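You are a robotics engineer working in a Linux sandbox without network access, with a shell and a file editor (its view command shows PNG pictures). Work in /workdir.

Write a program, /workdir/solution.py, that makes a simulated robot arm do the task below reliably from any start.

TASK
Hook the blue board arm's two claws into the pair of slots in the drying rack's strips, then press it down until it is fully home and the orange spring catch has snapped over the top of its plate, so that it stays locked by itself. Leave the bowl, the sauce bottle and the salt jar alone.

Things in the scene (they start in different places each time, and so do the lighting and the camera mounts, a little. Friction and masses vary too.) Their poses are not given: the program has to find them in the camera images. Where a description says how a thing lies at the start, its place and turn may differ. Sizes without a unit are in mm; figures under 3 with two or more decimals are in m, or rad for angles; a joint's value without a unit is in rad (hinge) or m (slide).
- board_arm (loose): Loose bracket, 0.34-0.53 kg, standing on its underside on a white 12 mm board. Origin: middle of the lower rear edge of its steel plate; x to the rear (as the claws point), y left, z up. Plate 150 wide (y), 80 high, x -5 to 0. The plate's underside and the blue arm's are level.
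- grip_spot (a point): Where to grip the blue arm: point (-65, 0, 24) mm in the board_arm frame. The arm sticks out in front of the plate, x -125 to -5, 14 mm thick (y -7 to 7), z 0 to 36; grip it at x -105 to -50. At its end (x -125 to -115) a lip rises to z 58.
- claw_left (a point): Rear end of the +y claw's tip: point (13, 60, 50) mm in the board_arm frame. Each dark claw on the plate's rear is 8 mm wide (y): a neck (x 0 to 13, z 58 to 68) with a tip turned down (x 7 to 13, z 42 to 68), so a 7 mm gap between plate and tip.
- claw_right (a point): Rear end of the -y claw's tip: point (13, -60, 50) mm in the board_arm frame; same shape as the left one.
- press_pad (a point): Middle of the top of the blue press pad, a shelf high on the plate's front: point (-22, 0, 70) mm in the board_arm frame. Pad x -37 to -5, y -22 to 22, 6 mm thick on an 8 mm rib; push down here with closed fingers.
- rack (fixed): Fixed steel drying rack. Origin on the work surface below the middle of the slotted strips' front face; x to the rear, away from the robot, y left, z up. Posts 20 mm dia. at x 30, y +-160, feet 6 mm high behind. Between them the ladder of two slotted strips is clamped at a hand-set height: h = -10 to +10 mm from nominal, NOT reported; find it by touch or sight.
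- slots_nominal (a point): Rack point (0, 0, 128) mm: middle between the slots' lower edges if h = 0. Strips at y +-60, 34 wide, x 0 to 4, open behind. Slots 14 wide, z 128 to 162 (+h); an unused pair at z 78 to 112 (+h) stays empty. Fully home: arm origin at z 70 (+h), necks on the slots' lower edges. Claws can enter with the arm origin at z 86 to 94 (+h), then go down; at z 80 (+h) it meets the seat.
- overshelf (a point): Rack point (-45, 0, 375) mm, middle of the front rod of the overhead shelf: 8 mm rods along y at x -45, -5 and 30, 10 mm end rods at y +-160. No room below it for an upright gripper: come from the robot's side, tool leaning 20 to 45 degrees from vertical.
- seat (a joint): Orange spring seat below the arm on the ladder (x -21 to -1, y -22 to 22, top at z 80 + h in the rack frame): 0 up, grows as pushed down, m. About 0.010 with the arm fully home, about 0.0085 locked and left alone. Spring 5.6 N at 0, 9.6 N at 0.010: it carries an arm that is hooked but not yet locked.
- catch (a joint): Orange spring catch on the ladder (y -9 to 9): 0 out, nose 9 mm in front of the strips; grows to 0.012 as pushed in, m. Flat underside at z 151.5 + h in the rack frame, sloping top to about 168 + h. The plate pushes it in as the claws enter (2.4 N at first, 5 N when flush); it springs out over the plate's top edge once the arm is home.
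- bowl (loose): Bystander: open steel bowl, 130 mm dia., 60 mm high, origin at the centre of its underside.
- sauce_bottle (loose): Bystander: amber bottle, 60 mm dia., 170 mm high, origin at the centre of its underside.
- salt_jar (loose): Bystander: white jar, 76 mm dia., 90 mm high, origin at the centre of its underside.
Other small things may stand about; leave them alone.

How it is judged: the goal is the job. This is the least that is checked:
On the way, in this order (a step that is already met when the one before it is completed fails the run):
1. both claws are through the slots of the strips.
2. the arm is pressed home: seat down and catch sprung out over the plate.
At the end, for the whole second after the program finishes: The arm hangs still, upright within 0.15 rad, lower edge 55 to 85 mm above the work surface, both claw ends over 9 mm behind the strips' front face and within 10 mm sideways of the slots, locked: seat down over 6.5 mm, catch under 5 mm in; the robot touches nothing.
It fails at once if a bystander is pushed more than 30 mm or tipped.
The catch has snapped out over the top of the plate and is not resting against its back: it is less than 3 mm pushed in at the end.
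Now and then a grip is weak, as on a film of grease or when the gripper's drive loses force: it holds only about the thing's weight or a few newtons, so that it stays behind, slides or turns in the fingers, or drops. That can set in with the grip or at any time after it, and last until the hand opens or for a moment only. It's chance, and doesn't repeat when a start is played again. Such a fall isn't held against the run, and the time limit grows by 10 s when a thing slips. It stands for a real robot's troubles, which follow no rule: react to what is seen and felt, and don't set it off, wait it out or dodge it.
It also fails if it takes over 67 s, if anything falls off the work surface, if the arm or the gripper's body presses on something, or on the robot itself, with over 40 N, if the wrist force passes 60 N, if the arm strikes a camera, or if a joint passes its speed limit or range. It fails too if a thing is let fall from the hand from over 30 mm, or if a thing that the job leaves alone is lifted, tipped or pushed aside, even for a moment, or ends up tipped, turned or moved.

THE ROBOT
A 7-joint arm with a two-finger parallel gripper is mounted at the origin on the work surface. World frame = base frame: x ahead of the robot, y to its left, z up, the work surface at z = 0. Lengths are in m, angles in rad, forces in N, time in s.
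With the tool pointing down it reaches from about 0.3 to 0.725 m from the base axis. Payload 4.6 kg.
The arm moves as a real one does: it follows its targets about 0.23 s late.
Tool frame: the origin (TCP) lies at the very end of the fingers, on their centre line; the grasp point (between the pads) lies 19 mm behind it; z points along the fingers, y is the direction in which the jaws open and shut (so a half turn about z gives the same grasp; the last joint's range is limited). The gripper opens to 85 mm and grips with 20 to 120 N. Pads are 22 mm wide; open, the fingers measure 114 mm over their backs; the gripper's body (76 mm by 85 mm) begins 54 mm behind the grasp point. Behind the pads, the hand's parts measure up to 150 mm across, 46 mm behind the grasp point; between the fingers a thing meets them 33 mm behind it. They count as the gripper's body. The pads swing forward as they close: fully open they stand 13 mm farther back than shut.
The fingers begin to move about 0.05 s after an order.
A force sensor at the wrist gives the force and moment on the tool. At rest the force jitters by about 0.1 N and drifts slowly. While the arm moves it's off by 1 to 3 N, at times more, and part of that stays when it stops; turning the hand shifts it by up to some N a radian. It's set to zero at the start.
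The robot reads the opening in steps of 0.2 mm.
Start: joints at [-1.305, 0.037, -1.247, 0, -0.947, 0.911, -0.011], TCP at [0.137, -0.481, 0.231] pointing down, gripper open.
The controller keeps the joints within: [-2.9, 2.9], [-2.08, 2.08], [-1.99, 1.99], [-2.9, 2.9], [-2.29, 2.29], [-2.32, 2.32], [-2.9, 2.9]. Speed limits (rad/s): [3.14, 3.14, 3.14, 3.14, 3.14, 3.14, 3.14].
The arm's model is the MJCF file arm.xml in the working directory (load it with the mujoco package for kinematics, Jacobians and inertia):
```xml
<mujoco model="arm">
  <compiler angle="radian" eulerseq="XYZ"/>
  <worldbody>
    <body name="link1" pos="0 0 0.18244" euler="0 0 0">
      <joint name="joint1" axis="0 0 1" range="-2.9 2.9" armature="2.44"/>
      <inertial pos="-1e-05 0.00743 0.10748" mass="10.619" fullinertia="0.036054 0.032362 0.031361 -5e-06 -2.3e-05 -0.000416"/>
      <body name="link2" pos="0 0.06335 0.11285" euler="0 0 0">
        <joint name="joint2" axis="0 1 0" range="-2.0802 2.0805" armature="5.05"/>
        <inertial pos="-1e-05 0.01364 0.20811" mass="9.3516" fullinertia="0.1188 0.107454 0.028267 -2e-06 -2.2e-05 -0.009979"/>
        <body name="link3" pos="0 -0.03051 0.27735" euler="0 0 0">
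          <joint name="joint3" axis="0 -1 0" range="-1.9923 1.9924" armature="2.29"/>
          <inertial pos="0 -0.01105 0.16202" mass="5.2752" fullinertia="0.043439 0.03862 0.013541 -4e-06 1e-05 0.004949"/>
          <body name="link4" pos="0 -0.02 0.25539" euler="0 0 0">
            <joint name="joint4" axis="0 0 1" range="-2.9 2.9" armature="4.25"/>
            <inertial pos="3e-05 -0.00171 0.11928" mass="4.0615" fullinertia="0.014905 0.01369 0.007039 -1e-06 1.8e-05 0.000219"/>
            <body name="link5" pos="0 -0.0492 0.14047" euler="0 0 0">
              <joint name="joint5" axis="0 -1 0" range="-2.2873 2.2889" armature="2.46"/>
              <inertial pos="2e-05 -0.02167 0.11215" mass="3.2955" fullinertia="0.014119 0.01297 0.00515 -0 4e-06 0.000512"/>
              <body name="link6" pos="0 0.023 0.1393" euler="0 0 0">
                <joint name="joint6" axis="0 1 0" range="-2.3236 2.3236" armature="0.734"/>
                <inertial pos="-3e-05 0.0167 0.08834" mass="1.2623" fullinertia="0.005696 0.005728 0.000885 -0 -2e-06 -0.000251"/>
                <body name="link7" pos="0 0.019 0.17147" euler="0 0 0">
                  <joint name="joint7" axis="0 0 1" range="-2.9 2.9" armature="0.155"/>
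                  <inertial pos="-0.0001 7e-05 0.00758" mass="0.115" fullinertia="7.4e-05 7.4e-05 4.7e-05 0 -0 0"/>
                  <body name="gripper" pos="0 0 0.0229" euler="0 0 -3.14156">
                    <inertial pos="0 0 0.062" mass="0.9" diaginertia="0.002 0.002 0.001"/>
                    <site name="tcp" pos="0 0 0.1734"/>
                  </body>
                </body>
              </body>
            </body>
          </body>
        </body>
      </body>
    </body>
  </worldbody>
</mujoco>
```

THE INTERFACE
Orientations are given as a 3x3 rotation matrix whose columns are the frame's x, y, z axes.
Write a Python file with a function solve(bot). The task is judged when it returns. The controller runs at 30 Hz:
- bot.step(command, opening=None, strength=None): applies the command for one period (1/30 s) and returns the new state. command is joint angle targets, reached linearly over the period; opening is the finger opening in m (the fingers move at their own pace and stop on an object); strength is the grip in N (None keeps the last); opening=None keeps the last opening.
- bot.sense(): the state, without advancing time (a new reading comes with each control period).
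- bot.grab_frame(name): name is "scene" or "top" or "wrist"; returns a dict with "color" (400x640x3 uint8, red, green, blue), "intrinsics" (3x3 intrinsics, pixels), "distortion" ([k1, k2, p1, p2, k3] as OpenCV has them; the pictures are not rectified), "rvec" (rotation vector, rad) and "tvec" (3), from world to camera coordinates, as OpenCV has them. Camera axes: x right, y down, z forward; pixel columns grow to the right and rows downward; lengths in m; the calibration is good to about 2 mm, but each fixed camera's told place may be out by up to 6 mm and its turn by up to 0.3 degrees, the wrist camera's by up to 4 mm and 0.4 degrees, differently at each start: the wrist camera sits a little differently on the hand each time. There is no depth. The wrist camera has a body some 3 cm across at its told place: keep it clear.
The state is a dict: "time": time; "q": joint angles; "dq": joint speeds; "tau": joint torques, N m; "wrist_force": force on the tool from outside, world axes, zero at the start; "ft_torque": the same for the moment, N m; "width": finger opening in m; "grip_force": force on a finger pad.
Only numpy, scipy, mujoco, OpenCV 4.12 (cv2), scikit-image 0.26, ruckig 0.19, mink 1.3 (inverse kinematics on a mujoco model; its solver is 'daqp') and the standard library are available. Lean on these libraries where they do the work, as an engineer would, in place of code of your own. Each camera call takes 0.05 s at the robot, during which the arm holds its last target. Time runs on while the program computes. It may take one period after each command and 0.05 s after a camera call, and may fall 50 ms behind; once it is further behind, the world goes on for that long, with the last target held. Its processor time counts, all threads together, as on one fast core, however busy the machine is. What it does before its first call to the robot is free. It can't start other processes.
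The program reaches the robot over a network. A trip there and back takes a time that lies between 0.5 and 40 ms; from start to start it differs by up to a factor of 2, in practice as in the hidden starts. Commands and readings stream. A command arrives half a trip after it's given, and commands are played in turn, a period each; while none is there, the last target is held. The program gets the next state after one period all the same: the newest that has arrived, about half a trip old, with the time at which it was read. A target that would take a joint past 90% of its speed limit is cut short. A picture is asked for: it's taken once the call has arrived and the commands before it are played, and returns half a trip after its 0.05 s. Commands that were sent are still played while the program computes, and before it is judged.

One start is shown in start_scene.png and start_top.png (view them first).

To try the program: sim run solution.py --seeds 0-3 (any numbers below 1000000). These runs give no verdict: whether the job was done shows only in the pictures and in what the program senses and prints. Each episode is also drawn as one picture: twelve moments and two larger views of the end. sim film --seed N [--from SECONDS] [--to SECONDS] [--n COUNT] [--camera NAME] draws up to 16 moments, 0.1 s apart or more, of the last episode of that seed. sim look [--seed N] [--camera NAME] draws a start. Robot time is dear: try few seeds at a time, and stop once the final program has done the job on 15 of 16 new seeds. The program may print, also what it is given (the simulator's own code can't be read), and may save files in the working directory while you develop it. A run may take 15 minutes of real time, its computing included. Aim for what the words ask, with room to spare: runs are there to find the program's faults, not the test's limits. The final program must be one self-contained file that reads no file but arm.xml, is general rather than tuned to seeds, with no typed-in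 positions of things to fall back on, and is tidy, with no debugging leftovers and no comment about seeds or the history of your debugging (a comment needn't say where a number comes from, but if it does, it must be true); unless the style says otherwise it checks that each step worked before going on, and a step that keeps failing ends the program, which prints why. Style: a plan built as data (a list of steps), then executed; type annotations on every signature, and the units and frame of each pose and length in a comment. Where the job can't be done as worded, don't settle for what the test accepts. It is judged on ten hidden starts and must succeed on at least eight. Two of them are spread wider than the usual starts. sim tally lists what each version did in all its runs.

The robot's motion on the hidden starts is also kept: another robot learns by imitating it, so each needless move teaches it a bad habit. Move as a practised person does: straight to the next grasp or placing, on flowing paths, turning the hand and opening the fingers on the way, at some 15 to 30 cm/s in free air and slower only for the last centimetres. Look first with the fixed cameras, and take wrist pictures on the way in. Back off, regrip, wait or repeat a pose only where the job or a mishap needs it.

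View /workdir/start_scene.png

View /workdir/start_top.png

```bash
cd /workdir; ls -la; sim --help; sim run --help; sim look --help; sim film --help; nproc; python -V
```

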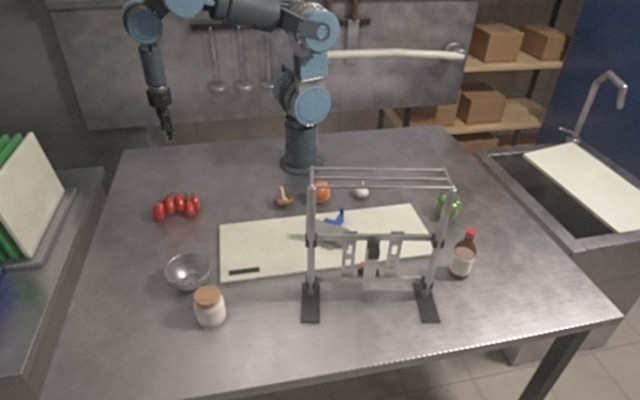

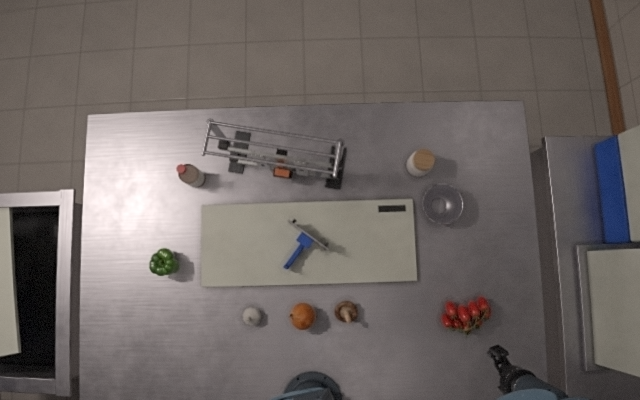

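```text
total 652
drwxr-xr-x  3 agent agent   4096 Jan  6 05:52 .
drwxr-xr-x 23 root  root    4096 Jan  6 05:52 ..
-rw-r--r--  1 agent agent   2422 Jan  1  1970 arm.xml
drwxr-xr-x  2 agent agent   4096 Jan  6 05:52 pics
-rw-r--r--  1 agent agent 335953 Jan  1  1970 start_scene.png
-rw-r--r--  1 agent agent 307733 Jan  1  1970 start_top.png
usage: sim [-h] {run,look,film,tally} ...

positional arguments:
  {run,look,film,tally}

options:
  -h, --help            show this help message and exit
usage: sim run [-h] [--seeds SEEDS] [--film] program

positional arguments:
  program

options:
  -h, --help     show this help message and exit
  --seeds SEEDS
  --film
usage: sim look [-h] [--seed SEED] [--camera CAMERA]

options:
  -h, --help       show this help message and exit
  --seed SEED
  --camera CAMERA
usage: sim film [-h] [--seed SEED] [--from START] [--to STOP] [--n N]
                [--camera CAMERA]

options:
  -h, --help       show this help message and exit
  --seed SEED
  --from START
  --to STOP
  --n N
  --camera CAMERA
4
Python 3.13.15
```

```bash
cd /workdir; ls pics; for s in 0 1 2 3; do sim look --seed $s; done; sim look --seed 0 --camera top;  sim look --seed 0 --camera wrist; ls -la pics; cat arm.xml | head -5; pip list 2>/dev/null
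```

```text
picture: /workdir/pics/look_1.png
picture: /workdir/pics/look_2.png
picture: /workdir/pics/look_3.png
picture: /workdir/pics/look_4.png
picture: /workdir/pics/look_5.png
picture: /workdir/pics/look_6.png
total 2000
drwxr-xr-x 2 agent agent   4096 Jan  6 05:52 .
drwxr-xr-x 3 agent agent   4096 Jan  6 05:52 ..
-rw-r--r-- 1 agent agent 327776 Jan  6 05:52 look_1.png
-rw-r--r-- 1 agent agent 345135 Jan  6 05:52 look_2.png
-rw-r--r-- 1 agent agent 337748 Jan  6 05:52 look_3.png
-rw-r--r-- 1 agent agent 340843 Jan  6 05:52 look_4.png
-rw-r--r-- 1 agent agent 303411 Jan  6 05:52 look_5.png
-rw-r--r-- 1 agent agent 365025 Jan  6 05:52 look_6.png
<mujoco model="arm">
  <compiler angle="radian" eulerseq="XYZ"/>
  <worldbody>
    <body name="link1" pos="0 0 0.18244" euler="0 0 0">
      <joint name="joint1" axis="0 0 1" range="-2.9 2.9" armature="2.44"/>
```

```bash
cd /workdir; mkdir -p dev; cat > dev/cap.py <<'E'
import numpy as np, pickle, time, os
def solve(bot):
    s=bot.sense()
    d={'state':s}
    for n in ['scene','top','wrist']:
        d[n]=bot.grab_frame(n)
        print(n,{k:v for k,v in d[n].items() if k!='color'})
    d['top2']=bot.grab_frame('top')
    print(s)
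    pickle.dump(d,open(f'/workdir/dev/cap_{time.time_ns()}.pkl','wb'))
E
sim run dev/cap.py --seeds 0-3; ls dev pics
python -c "
import cv2,numpy as np
a=[cv2.imread(f'pics/look_{i}.png') for i in range(1,7)]
cv2.imwrite('dev/m.png',np.vstack([np.hstack(a[i:i+2]) for i in (0,2,4)]))"
```

View /workdir/dev/m.png

```text
seed 0: ran (1.57 s)
  peaks (forces smoothed over 0.04 s; joint_speed as a share of its limit): {'wrist_N': 0.07, 'joint_speed': 0.0}
  printed:
    scene {'intrinsics': array([[411.96593777,   0.        , 320.43853017],
           [  0.        , 411.96593777, 200.14729085],
           [  0.        ,   0.        ,   1.        ]]), 'distortion': array([-0.04377992,  0.        ,  0.        ,  0.        ,  0.        ]), 'rvec': array([ 1.81351435,  1.43285279, -0.71047771]), 'tvec': array([-0.10517684, -0.17100664,  1.71872641])}
    top {'intrinsics': array([[432.48547736,   0.        , 315.24839431],
           [  0.        , 432.48547736, 198.87122038],
           [  0.        ,   0.        ,   1.        ]]), 'distortion': array([-0.09981609,  0.        ,  0.        ,  0.        ,  0.        ]), 'rvec': array([ 2.16212112, -2.13844415,  0.14635239]), 'tvec': array([-0.03687347,  0.61707763,  1.29607307])}
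    wrist {'intrinsics': array([[380.55783821,   0.        , 315.08888802],
           [  0.        , 380.55783821, 195.66506082],
           [  0.        ,   0.        ,   1.        ]]), 'distortion': array([-0.07398011,  0.        ,  0.        ,  0.        ,  0.        ]), 'rvec': array([-0.42104444,  3.02784559,  0.49992384]), 'tvec': array([-0.01798685,  0.43187274,  0.54189477])}
    {'time': 0.0, 'q': array([-1.30530412e+00,  3.71787872e-02, -1.24702532e+00,  6.07606182e-05,
           -9.47189267e-01,  9.10686645e-01, -1.12923605e-02]), 'dq': array([-7.26922243e-04, -2.00763685e-04,  2.41143127e-04, -2.78073973e-04,
            9.59145089e-04,  1.87580635e-03,  1.60666062e-05]), 'tau': array([-6.62756671e-03, -5.04058500e+01,  5.26836878e+01, -2.45921006e+00,
            7.12451437e+00,  3.31686698e-03,  6.64981459e-03]), 'wrist_force': array([0., 0., 0.]), 'ft_torque': array([-0.00199518, -0.00129056, -0.00300107]), 'grip_force': 0.0, 'width': 0.08547}
seed 1: ran (1.57 s)
  peaks (forces smoothed over 0.04 s; joint_speed as a share of its limit): {'wrist_N': 0.07, 'joint_speed': 0.0}
  printed:
    scene {'intrinsics': array([[411.96593777,   0.        , 320.43853017],
           [  0.        , 411.96593777, 200.14729085],
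           [  0.        ,   0.        ,   1.        ]]), 'distortion': array([-0.04377992,  0.        ,  0.        ,  0.        ,  0.        ]), 'rvec': array([ 1.85296925,  1.44548833, -0.71191165]), 'tvec': array([-0.10447258, -0.2131422 ,  1.69785646])}
    top {'intrinsics': array([[432.48547736,   0.        , 315.24839431],
           [  0.        , 432.48547736, 198.87122038],
           [  0.        ,   0.        ,   1.        ]]), 'distortion': array([-0.09981609,  0.        ,  0.        ,  0.        ,  0.        ]), 'rvec': array([ 2.17713823, -2.14244603,  0.17951739]), 'tvec': array([-0.05279402,  0.61921003,  1.27477805])}
    wrist {'intrinsics': array([[380.55783821,   0.        , 315.08888802],
           [  0.        , 380.55783821, 195.66506082],
           [  0.        ,   0.        ,   1.        ]]), 'distortion': array([-0.07398011,  0.        ,  0.        ,  0.        ,  0.        ]), 'rvec': array([-0.42104444,  3.02784559,  0.49992384]), 'tvec': array([-0.01798962,  0.43187237,  0.54189507])}
    {'time': 0.0, 'q': array([-1.30529912e+00,  3.71833682e-02, -1.24703229e+00,  5.57850455e-05,
           -9.47187855e-01,  9.10699866e-01, -1.13022407e-02]), 'dq': array([-6.35593940e-04,  3.11775055e-05,  1.43269822e-03,  2.62219789e-04,
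            1.03754192e-03,  1.40174116e-03,  1.94995399e-04]), 'tau': array([-5.66049757e-03, -5.03986541e+01,  5.26871471e+01, -2.45064413e+00,
            7.13092440e+00,  6.08060166e-03,  6.53714595e-03]), 'wrist_force': array([0., 0., 0.]), 'ft_torque': array([ 0.00296148, -0.00677574,  0.00200467]), 'grip_force': 0.0, 'width': 0.08547}
seed 2: ran (1.61 s)
  peaks (forces smoothed over 0.04 s; joint_speed as a share of its limit): {'wrist_N': 0.07, 'joint_speed': 0.0}
  printed:
    scene {'intrinsics': array([[411.96593777,   0.        , 320.43853017],
           [  0.        , 411.96593777, 200.14729085],
           [  0.        ,   0.        ,   1.        ]]), 'distortion': array([-0.04377992,  0.        ,  0.        ,  0.        ,  0.        ]), 'rvec': array([ 1.80899896,  1.44081435, -0.7015837 ]), 'tvec': array([-0.12652357, -0.16301396,  1.68818781])}
    top {'intrinsics': array([[432.48547736,   0.        , 315.24839431],
           [  0.        , 432.48547736, 198.87122038],
           [  0.        ,   0.        ,   1.        ]]), 'distortion': array([-0.09981609,  0.        ,  0.        ,  0.        ,  0.        ]), 'rvec': array([ 2.13750587, -2.13692279,  0.11121028]), 'tvec': array([5.18444102e-04, 6.10017448e-01, 1.28144168e+00])}
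    wrist {'intrinsics': array([[380.55783821,   0.        , 315.08888802],
           [  0.        , 380.55783821, 195.66506082],
           [  0.        ,   0.        ,   1.        ]]), 'distortion': array([-0.07398011,  0.        ,  0.        ,  0.        ,  0.        ]), 'rvec': array([-0.42104473,  3.02784858,  0.49991185]), 'tvec': array([-0.0179909 ,  0.43187793,  0.54189614])}
    {'time': 0.0, 'q': array([-1.30529239e+00,  3.71835393e-02, -1.24702908e+00,  6.02944839e-05,
           -9.47193293e-01,  9.10703877e-01, -1.12989094e-02]), 'dq': array([ 2.86946863e-04,  2.80363534e-04,  1.13265930e-03, -7.33387135e-04,
            9.60443814e-04,  1.08306929e-03,  1.93858318e-06]), 'tau': array([-6.75738373e-03, -5.04052591e+01,  5.26763922e+01, -2.45928855e+00,
            7.12648577e+00,  3.80524334e-03, -1.13370286e-03]), 'wrist_force': array([0., 0., 0.]), 'ft_torque': array([ 0.00074584,  0.00389109, -0.00211923]), 'grip_force': 0.0, 'width': 0.08547}
seed 3: ran (1.58 s)
  peaks (forces smoothed over 0.04 s; joint_speed as a share of its limit): {'wrist_N': 0.07, 'joint_speed': 0.0}
  printed:
    scene {'intrinsics': array([[411.96593777,   0.        , 320.43853017],
           [  0.        , 411.96593777, 200.14729085],
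           [  0.        ,   0.        ,   1.        ]]), 'distortion': array([-0.04377992,  0.        ,  0.        ,  0.        ,  0.        ]), 'rvec': array([ 1.80550551,  1.44816293, -0.73282363]), 'tvec': array([-0.08959364, -0.16020454,  1.70564676])}
    top {'intrinsics': array([[432.48547736,   0.        , 315.24839431],
           [  0.        , 432.48547736, 198.87122038],
           [  0.        ,   0.        ,   1.        ]]), 'distortion': array([-0.09981609,  0.        ,  0.        ,  0.        ,  0.        ]), 'rvec': array([ 2.18553535, -2.15373002,  0.09815398]), 'tvec': array([-0.04383059,  0.59099496,  1.33385147])}
    wrist {'intrinsics': array([[380.55783821,   0.        , 315.08888802],
           [  0.        , 380.55783821, 195.66506082],
           [  0.        ,   0.        ,   1.        ]]), 'distortion': array([-0.07398011,  0.        ,  0.        ,  0.        ,  0.        ]), 'rvec': array([-0.42104446,  3.02784655,  0.49991934]), 'tvec': array([-0.017988  ,  0.43187387,  0.54189537])}
    {'time': 0.0, 'q': array([-1.30529724e+00,  3.71826399e-02, -1.24703407e+00,  5.97264267e-05,
           -9.47181127e-01,  9.10697233e-01, -1.12973332e-02]), 'dq': array([-3.90571740e-05,  4.03624983e-04,  6.35130677e-04, -5.87973324e-04,
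            6.57863950e-04,  5.47668857e-04, -7.95069294e-05]), 'tau': array([ 5.48343475e-04, -5.04021862e+01,  5.26801491e+01, -2.46586024e+00,
            7.12629869e+00,  7.98193173e-03,  8.03896373e-03]), 'wrist_force': array([0., 0., 0.]), 'ft_torque': array([-0.001971  , -0.00274004, -0.00419   ]), 'grip_force': 0.0, 'width': 0.08547}
4 run
dev:
cap.py
cap_1799214792713232431.pkl
cap_1799214792803314298.pkl
cap_1799214793159198873.pkl
cap_1799214793199973254.pkl

pics:
look_1.png
look_2.png
look_3.png
look_4.png
look_5.png
look_6.png
```

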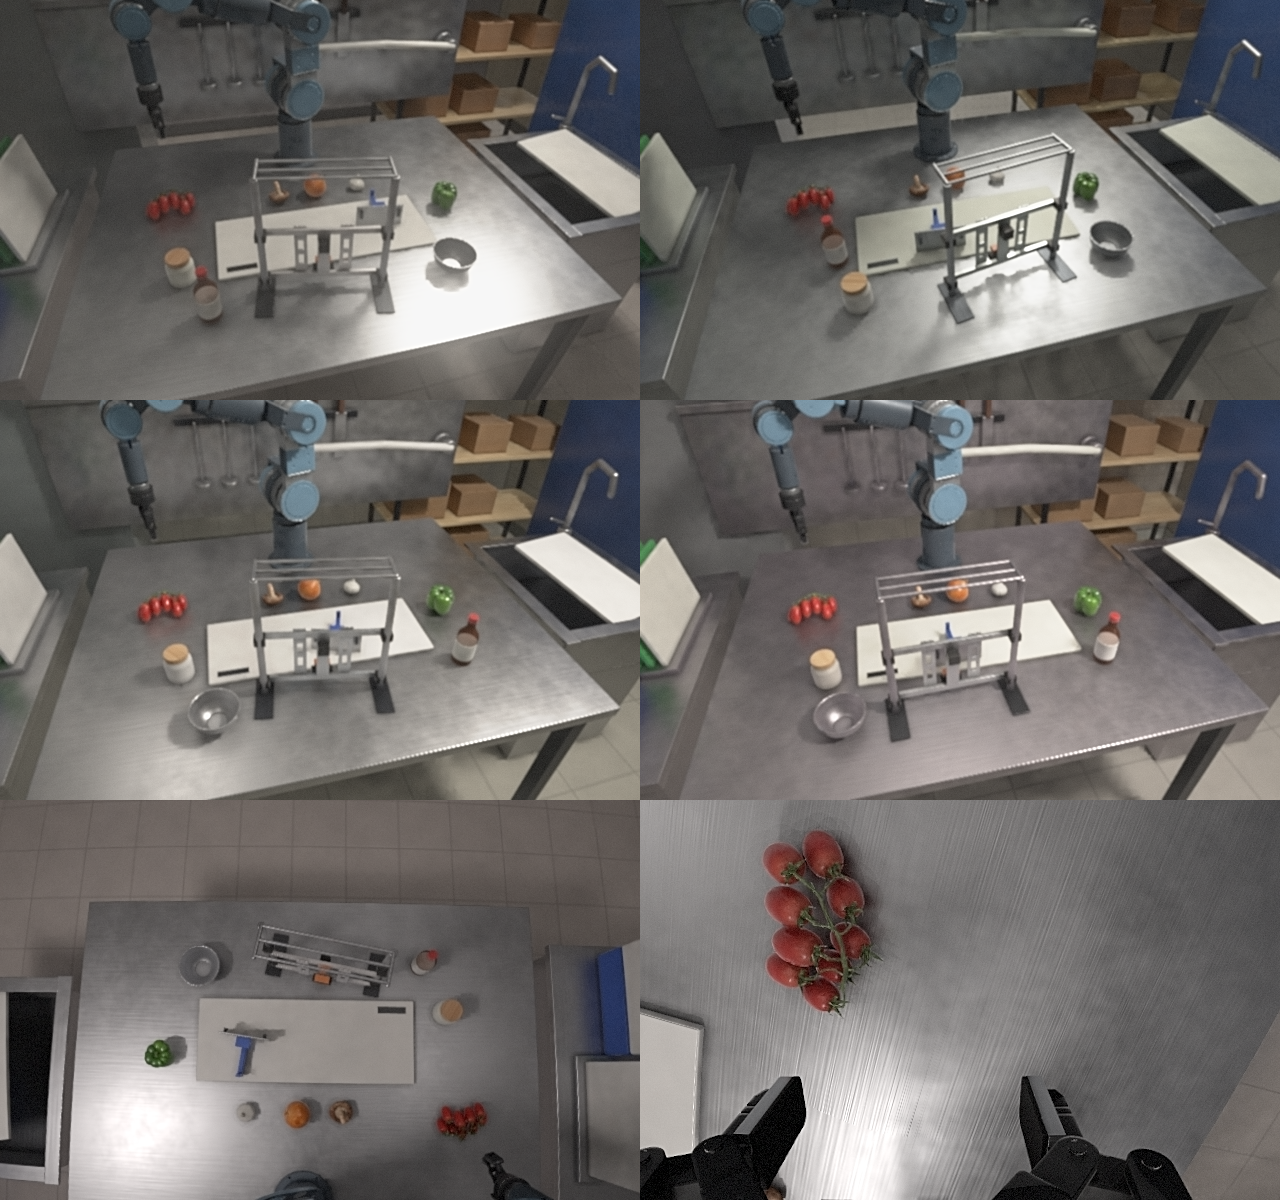

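```bash
cd /workdir; cat > dev/a.py <<'E'
import pickle,glob,cv2,numpy as np,mujoco
np.set_printoptions(precision=4,suppress=True)
m=mujoco.MjModel.from_xml_path('arm.xml');d=mujoco.MjData(m)
T=[];S=[]
for f in sorted(glob.glob('dev/cap_*.pkl')):
    D=pickle.load(open(f,'rb'))
    d.qpos[:]=D['state']['q'];mujoco.mj_kinematics(m,d)
    p=d.site_xpos[0];R=d.site_xmat[0].reshape(3,3)
    for n in ['scene','top','wrist']:
        Rc=cv2.Rodrigues(D[n]['rvec'])[0].T;c=-Rc@D[n]['tvec']
        print(n,c)
    print(R,p);print(R.T@Rc,R.T@(c-p))
    T.append(cv2.resize(D['top']['color'][100:300,170:430,::-1],None,fx=3.5,fy=3.5,interpolation=cv2.INTER_CUBIC))
    S.append(cv2.resize(D['scene']['color'][130:330,210:470,::-1],None,fx=3.5,fy=3.5,interpolation=cv2.INTER_CUBIC))
cv2.imwrite('dev/m.png',np.vstack([np.hstack(T[:2]),np.hstack(T[2:])]))
cv2.imwrite('dev/m2.png',np.vstack([np.hstack(S[:2]),np.hstack(S[2:])]))
E
python dev/a.py
```

View /workdir/dev/m.png

View /workdir/dev/m2.png

```text
scene [ 1.4338 -0.2246  0.8867]
top [ 0.4324 -0.04    1.3512]
wrist [ 0.1414 -0.566   0.3744]
[[ 0.2733 -0.9619 -0.0001]
 [-0.9619 -0.2733  0.0005]
 [-0.0005 -0.0001 -1.    ]] [ 0.1366 -0.4808  0.2311]
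[[-0.0006 -0.9471 -0.3208]
 [ 1.     -0.0003 -0.0009]
 [ 0.0008 -0.3208  0.9471]] [ 0.0832  0.0187 -0.1433]
scene [ 1.4613 -0.2508  0.8922]
top [ 0.4352 -0.032   1.368 ]
wrist [ 0.1414 -0.566   0.3744]
[[ 0.2732 -0.9619 -0.0001]
 [-0.9619 -0.2732  0.0005]
 [-0.0005 -0.0001 -1.    ]] [ 0.1366 -0.4808  0.2311]
[[-0.0006 -0.9471 -0.3209]
 [ 1.     -0.0003 -0.0009]
 [ 0.0008 -0.3209  0.9471]] [ 0.0831  0.0187 -0.1433]
scene [ 1.4508 -0.2248  0.8874]
top [ 0.4613 -0.0435  1.3841]
wrist [ 0.1414 -0.566   0.3744]
[[ 0.2733 -0.9619 -0.0001]
 [-0.9619 -0.2733  0.0005]
 [-0.0005 -0.0001 -1.    ]] [ 0.1366 -0.4808  0.2311]
[[-0.0006 -0.9471 -0.3209]
 [ 1.     -0.0003 -0.0009]
 [ 0.0008 -0.3209  0.9471]] [ 0.0832  0.0187 -0.1433]
scene [ 1.4455 -0.2301  0.8926]
top [ 0.4345 -0.0114  1.3499]
wrist [ 0.1414 -0.566   0.3744]
[[ 0.2733 -0.9619 -0.0001]
 [-0.9619 -0.2733  0.0005]
 [-0.0005 -0.0001 -1.    ]] [ 0.1366 -0.4808  0.2311]
[[-0.0006 -0.9471 -0.3209]
 [ 1.     -0.0003 -0.0009]
 [ 0.0008 -0.3209  0.9471]] [ 0.0832  0.0187 -0.1433]
```

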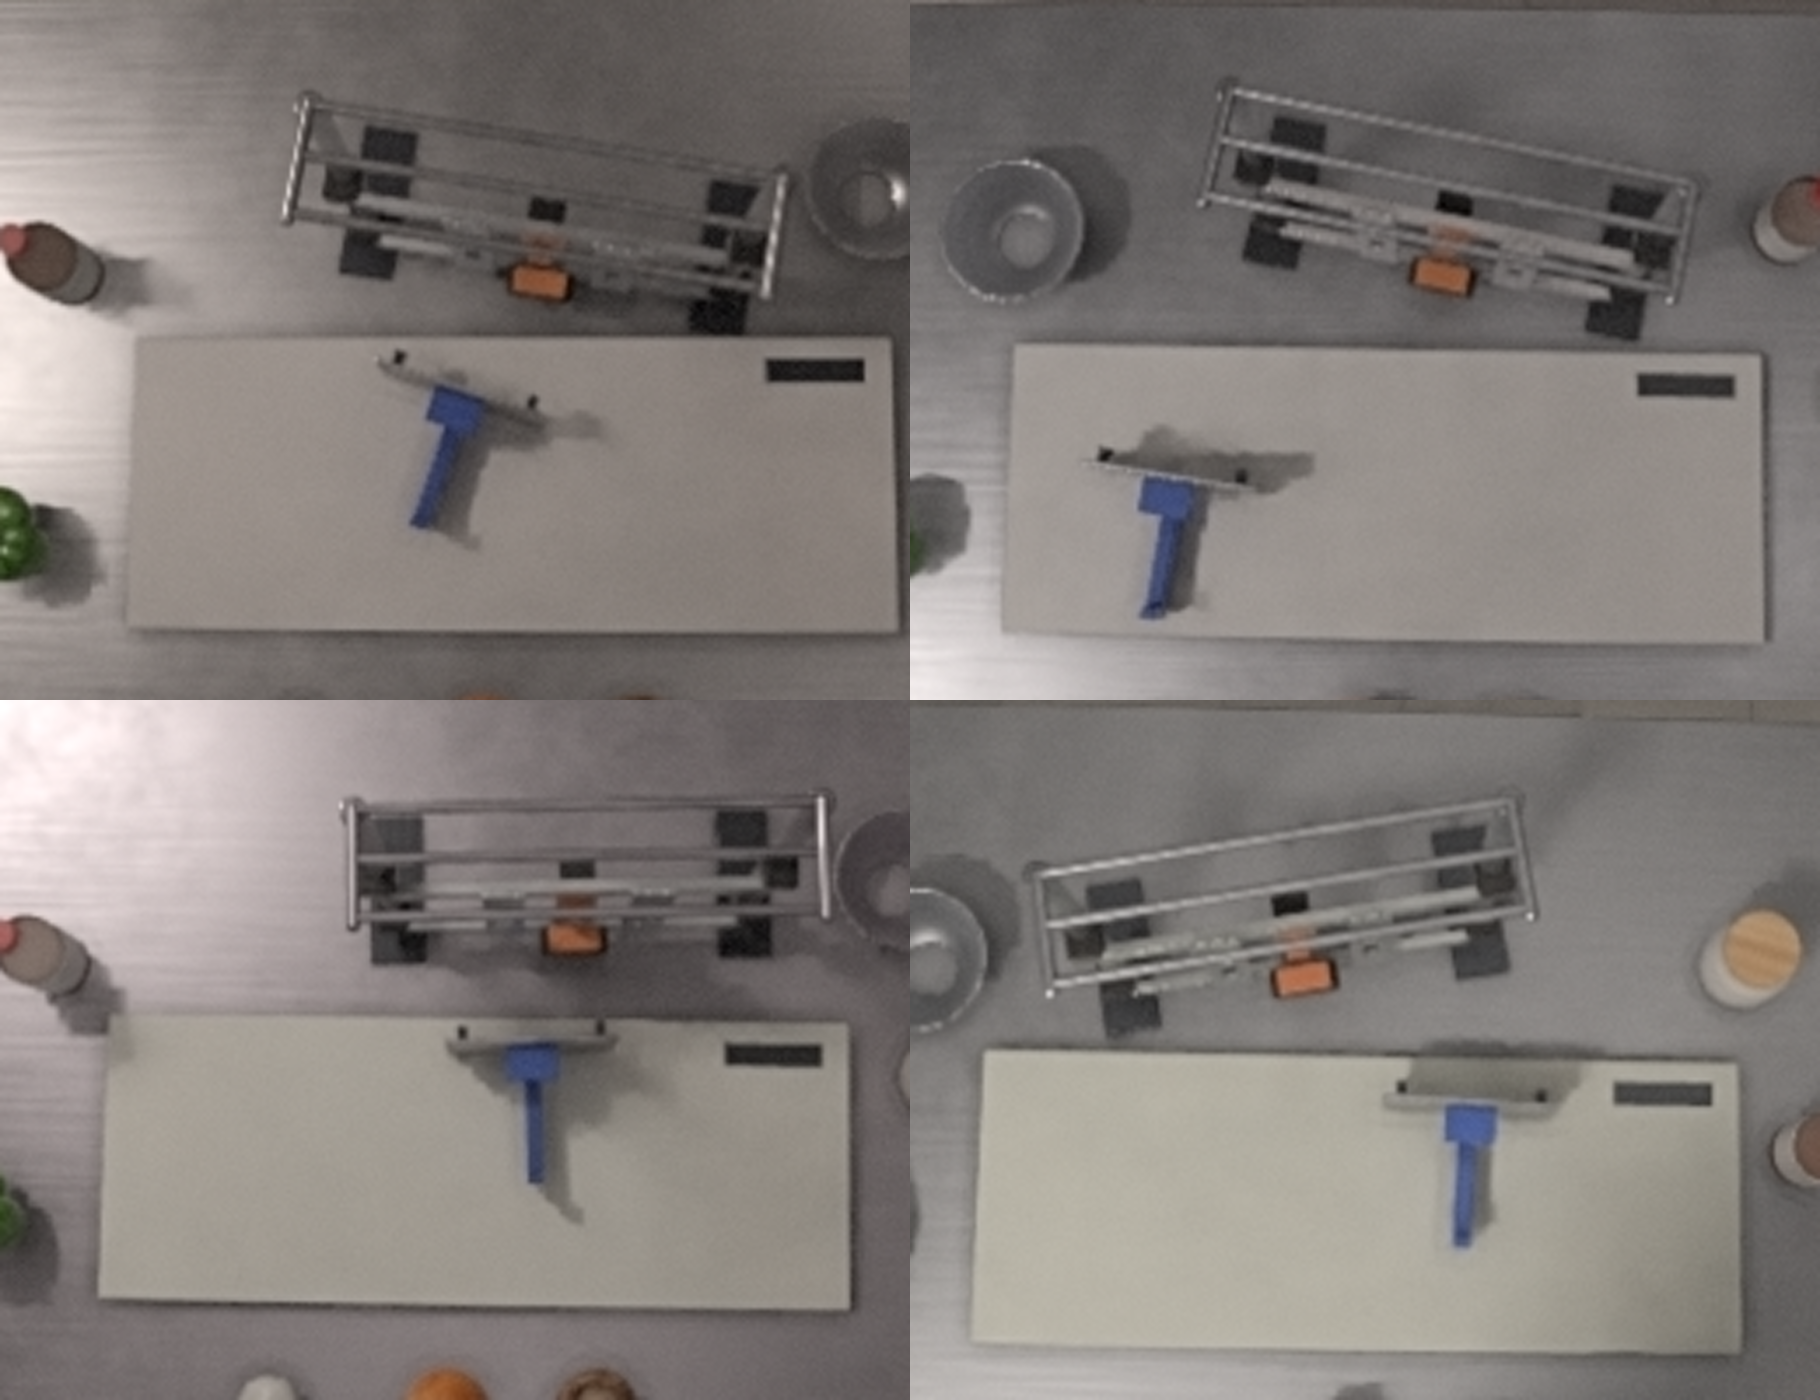

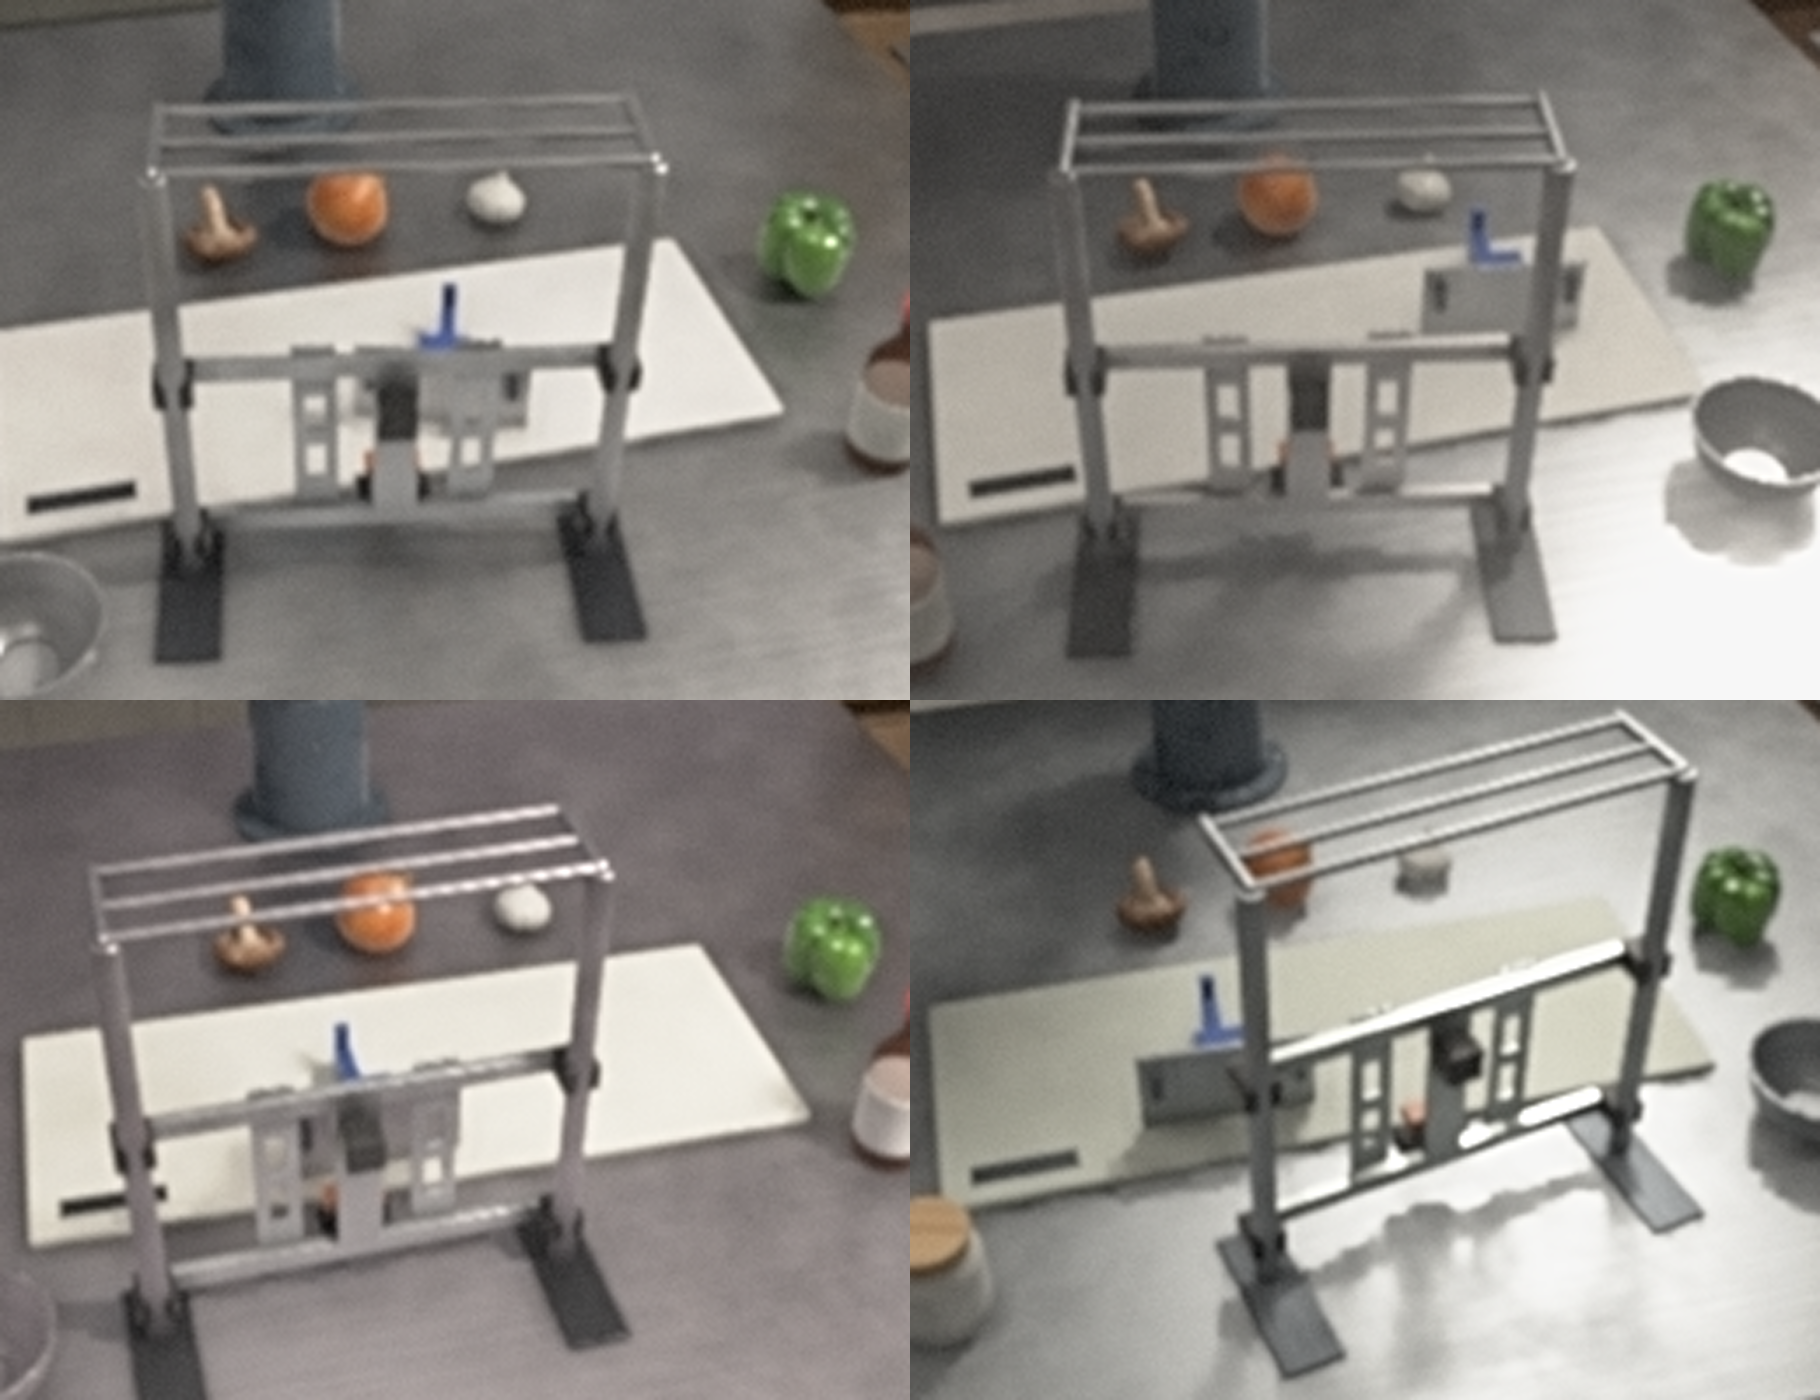

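```bash
cd /workdir; cat > dev/b.py <<'E'
import pickle,glob,cv2,numpy as np
np.set_printoptions(precision=4,suppress=True)
def bp(F,uv,z):
    R=cv2.Rodrigues(F['rvec'])[0].T;c=-R@F['tvec']
    n=cv2.undistortPoints(np.array(uv,float).reshape(-1,1,2),F['intrinsics'],F['distortion']).reshape(-1,2)
    r=np.c_[n,np.ones(len(n))]@R.T
    return c+r*((z-c[2])/r[:,2:])
for f in sorted(glob.glob('dev/cap_*.pkl')):
    D=pickle.load(open(f,'rb'));F=D['top'];print(F['rvec'])
    hsv=cv2.cvtColor(F['color'],cv2.COLOR_RGB2HSV)
    for name,lo,hi,z in [('blue',(100,110,40),(130,255,255),.06),('or',(3,110,70),(20,255,255),.08)]:
        n,l,st,c=cv2.connectedComponentsWithStats(cv2.inRange(hsv,lo,hi))
        for i in range(1,n):
            if st[i,4]>25:
                P=bp(F,np.argwhere(l==i)[:,::-1],z)[:,:2]
                w,v=np.linalg.eigh(np.cov(P.T))
                print(name,st[i,4],P.mean(0),np.sqrt(12*w),np.degrees(np.arctan(v[1,1]/v[0,1])).round(1),np.median(hsv[l==i],0))
E
python dev/b.py; python -c "
import mink,inspect
print(inspect.signature(mink.solve_ik)); print(inspect.signature(mink.FrameTask.__init__))"
```

```text
[ 2.1375 -2.1369  0.1112]
blue 2414 [ 0.6246 -0.9796] [0.0827 0.3246] -3.7 [114. 142.  84.]
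blue 108 [0.5479 0.048 ] [0.0276 0.0427] -7.4 [114. 122. 101.]
or 123 [ 0.6616 -0.0253] [0.0257 0.0432] 78.9 [ 10. 137. 123.]
or 129 [ 0.5592 -0.4205] [0.0263 0.0437] 42.4 [ 14. 113. 122.]
or 502 [0.2754 0.021 ] [0.0593 0.0672] -32.5 [ 11.  173.  109.5]
or 36 [ 0.2966 -0.114 ] [0.0203 0.046 ] 58.9 [ 12.  117.   74.5]
or 157 [ 0.2667 -0.5144] [0.0355 0.061 ] -69.5 [  5. 160.  87.]
or 47 [ 0.2622 -0.424 ] [0.0212 0.0243] -20.2 [  4. 172.  90.]
or 72 [ 0.2394 -0.4631] [0.0205 0.036 ] -9.3 [  5.  181.5  84. ]
or 30 [ 0.2343 -0.4368] [0.0145 0.019 ] 76.9 [  4.  167.5  82. ]
[ 2.1621 -2.1384  0.1464]
blue 2622 [ 0.6139 -0.9868] [0.0939 0.3276] -1.2 [113. 146.  90.]
blue 87 [0.4761 0.1858] [0.0254 0.0372] 22.9 [114. 118. 122.]
or 113 [ 0.6759 -0.0489] [0.0259 0.0403] 75.0 [ 10. 132. 135.]
or 71 [ 0.5749 -0.4513] [0.0206 0.0383] -41.2 [ 13. 112. 121.]
or 495 [0.2706 0.0197] [0.0611 0.0654] -8.2 [ 12. 168. 124.]
or 31 [ 0.2856 -0.0906] [0.0142 0.0442] -39.2 [ 11. 116.  78.]
or 40 [ 0.2753 -0.5244] [0.0149 0.0254] 78.4 [  4.  159.5  85.5]
or 48 [ 0.2592 -0.4271] [0.0178 0.0273] -81.0 [  4. 164.  84.]
or 69 [ 0.2514 -0.4812] [0.0138 0.0635] -63.1 [  3. 165.  84.]
[ 2.1855 -2.1537  0.0982]
blue 2212 [ 0.6137 -0.9959] [0.0794 0.3302] 0.2 [113. 143.  92.]
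blue 94 [ 0.5728 -0.0549] [0.0269 0.0356] -6.6 [113. 119. 111.]
or 109 [ 0.6832 -0.0901] [0.024 0.043] 89.3 [ 10. 131. 117.]
or 480 [0.2717 0.0137] [0.0615 0.066 ] -5.2 [ 12. 167. 124.]
or 45 [ 0.2914 -0.1092] [0.0222 0.0624] -69.9 [ 12. 119.  78.]
or 361 [ 0.2491 -0.4785] [0.0482 0.1436] -75.5 [  5. 169.  86.]
[ 2.1771 -2.1424  0.1795]
blue 2491 [ 0.6129 -0.9737] [0.0909 0.3266] -1.0 [112. 143.  95.]
blue 95 [ 0.549  -0.0854] [0.0282 0.0345] -27.1 [113. 120. 147.]
or 132 [0.6763 0.0588] [0.0274 0.0437] -75.0 [ 10. 130. 168.]
or 484 [0.2685 0.0253] [0.059 0.064] -6.6 [ 12. 161. 158.]
or 49 [ 0.2732 -0.0828] [0.0203 0.0429] 7.6 [ 11. 119.  88.]
or 38 [ 0.2765 -0.1211] [0.0129 0.0358] -9.4 [ 12. 117.  84.]
or 526 [ 0.2456 -0.4651] [0.0518 0.1368] -77.4 [  6.  158.5  96. ]
(configuration: mink.configuration.Configuration, tasks: Sequence[mink.tasks.task.BaseTask], dt: float, solver: str, damping: float = 1e-12, safety_break: bool = False, limits: Optional[Sequence[mink.limits.limit.Limit]] = None, constraints: Optional[Sequence[mink.tasks.task.Task]] = None, **kwargs) -> numpy.ndarray
(self, frame_name: 'str | int', frame_type: 'str', position_cost: 'npt.ArrayLike', orientation_cost: 'npt.ArrayLike', gain: 'float' = 1.0, lm_damping: 'float' = 0.0)
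```

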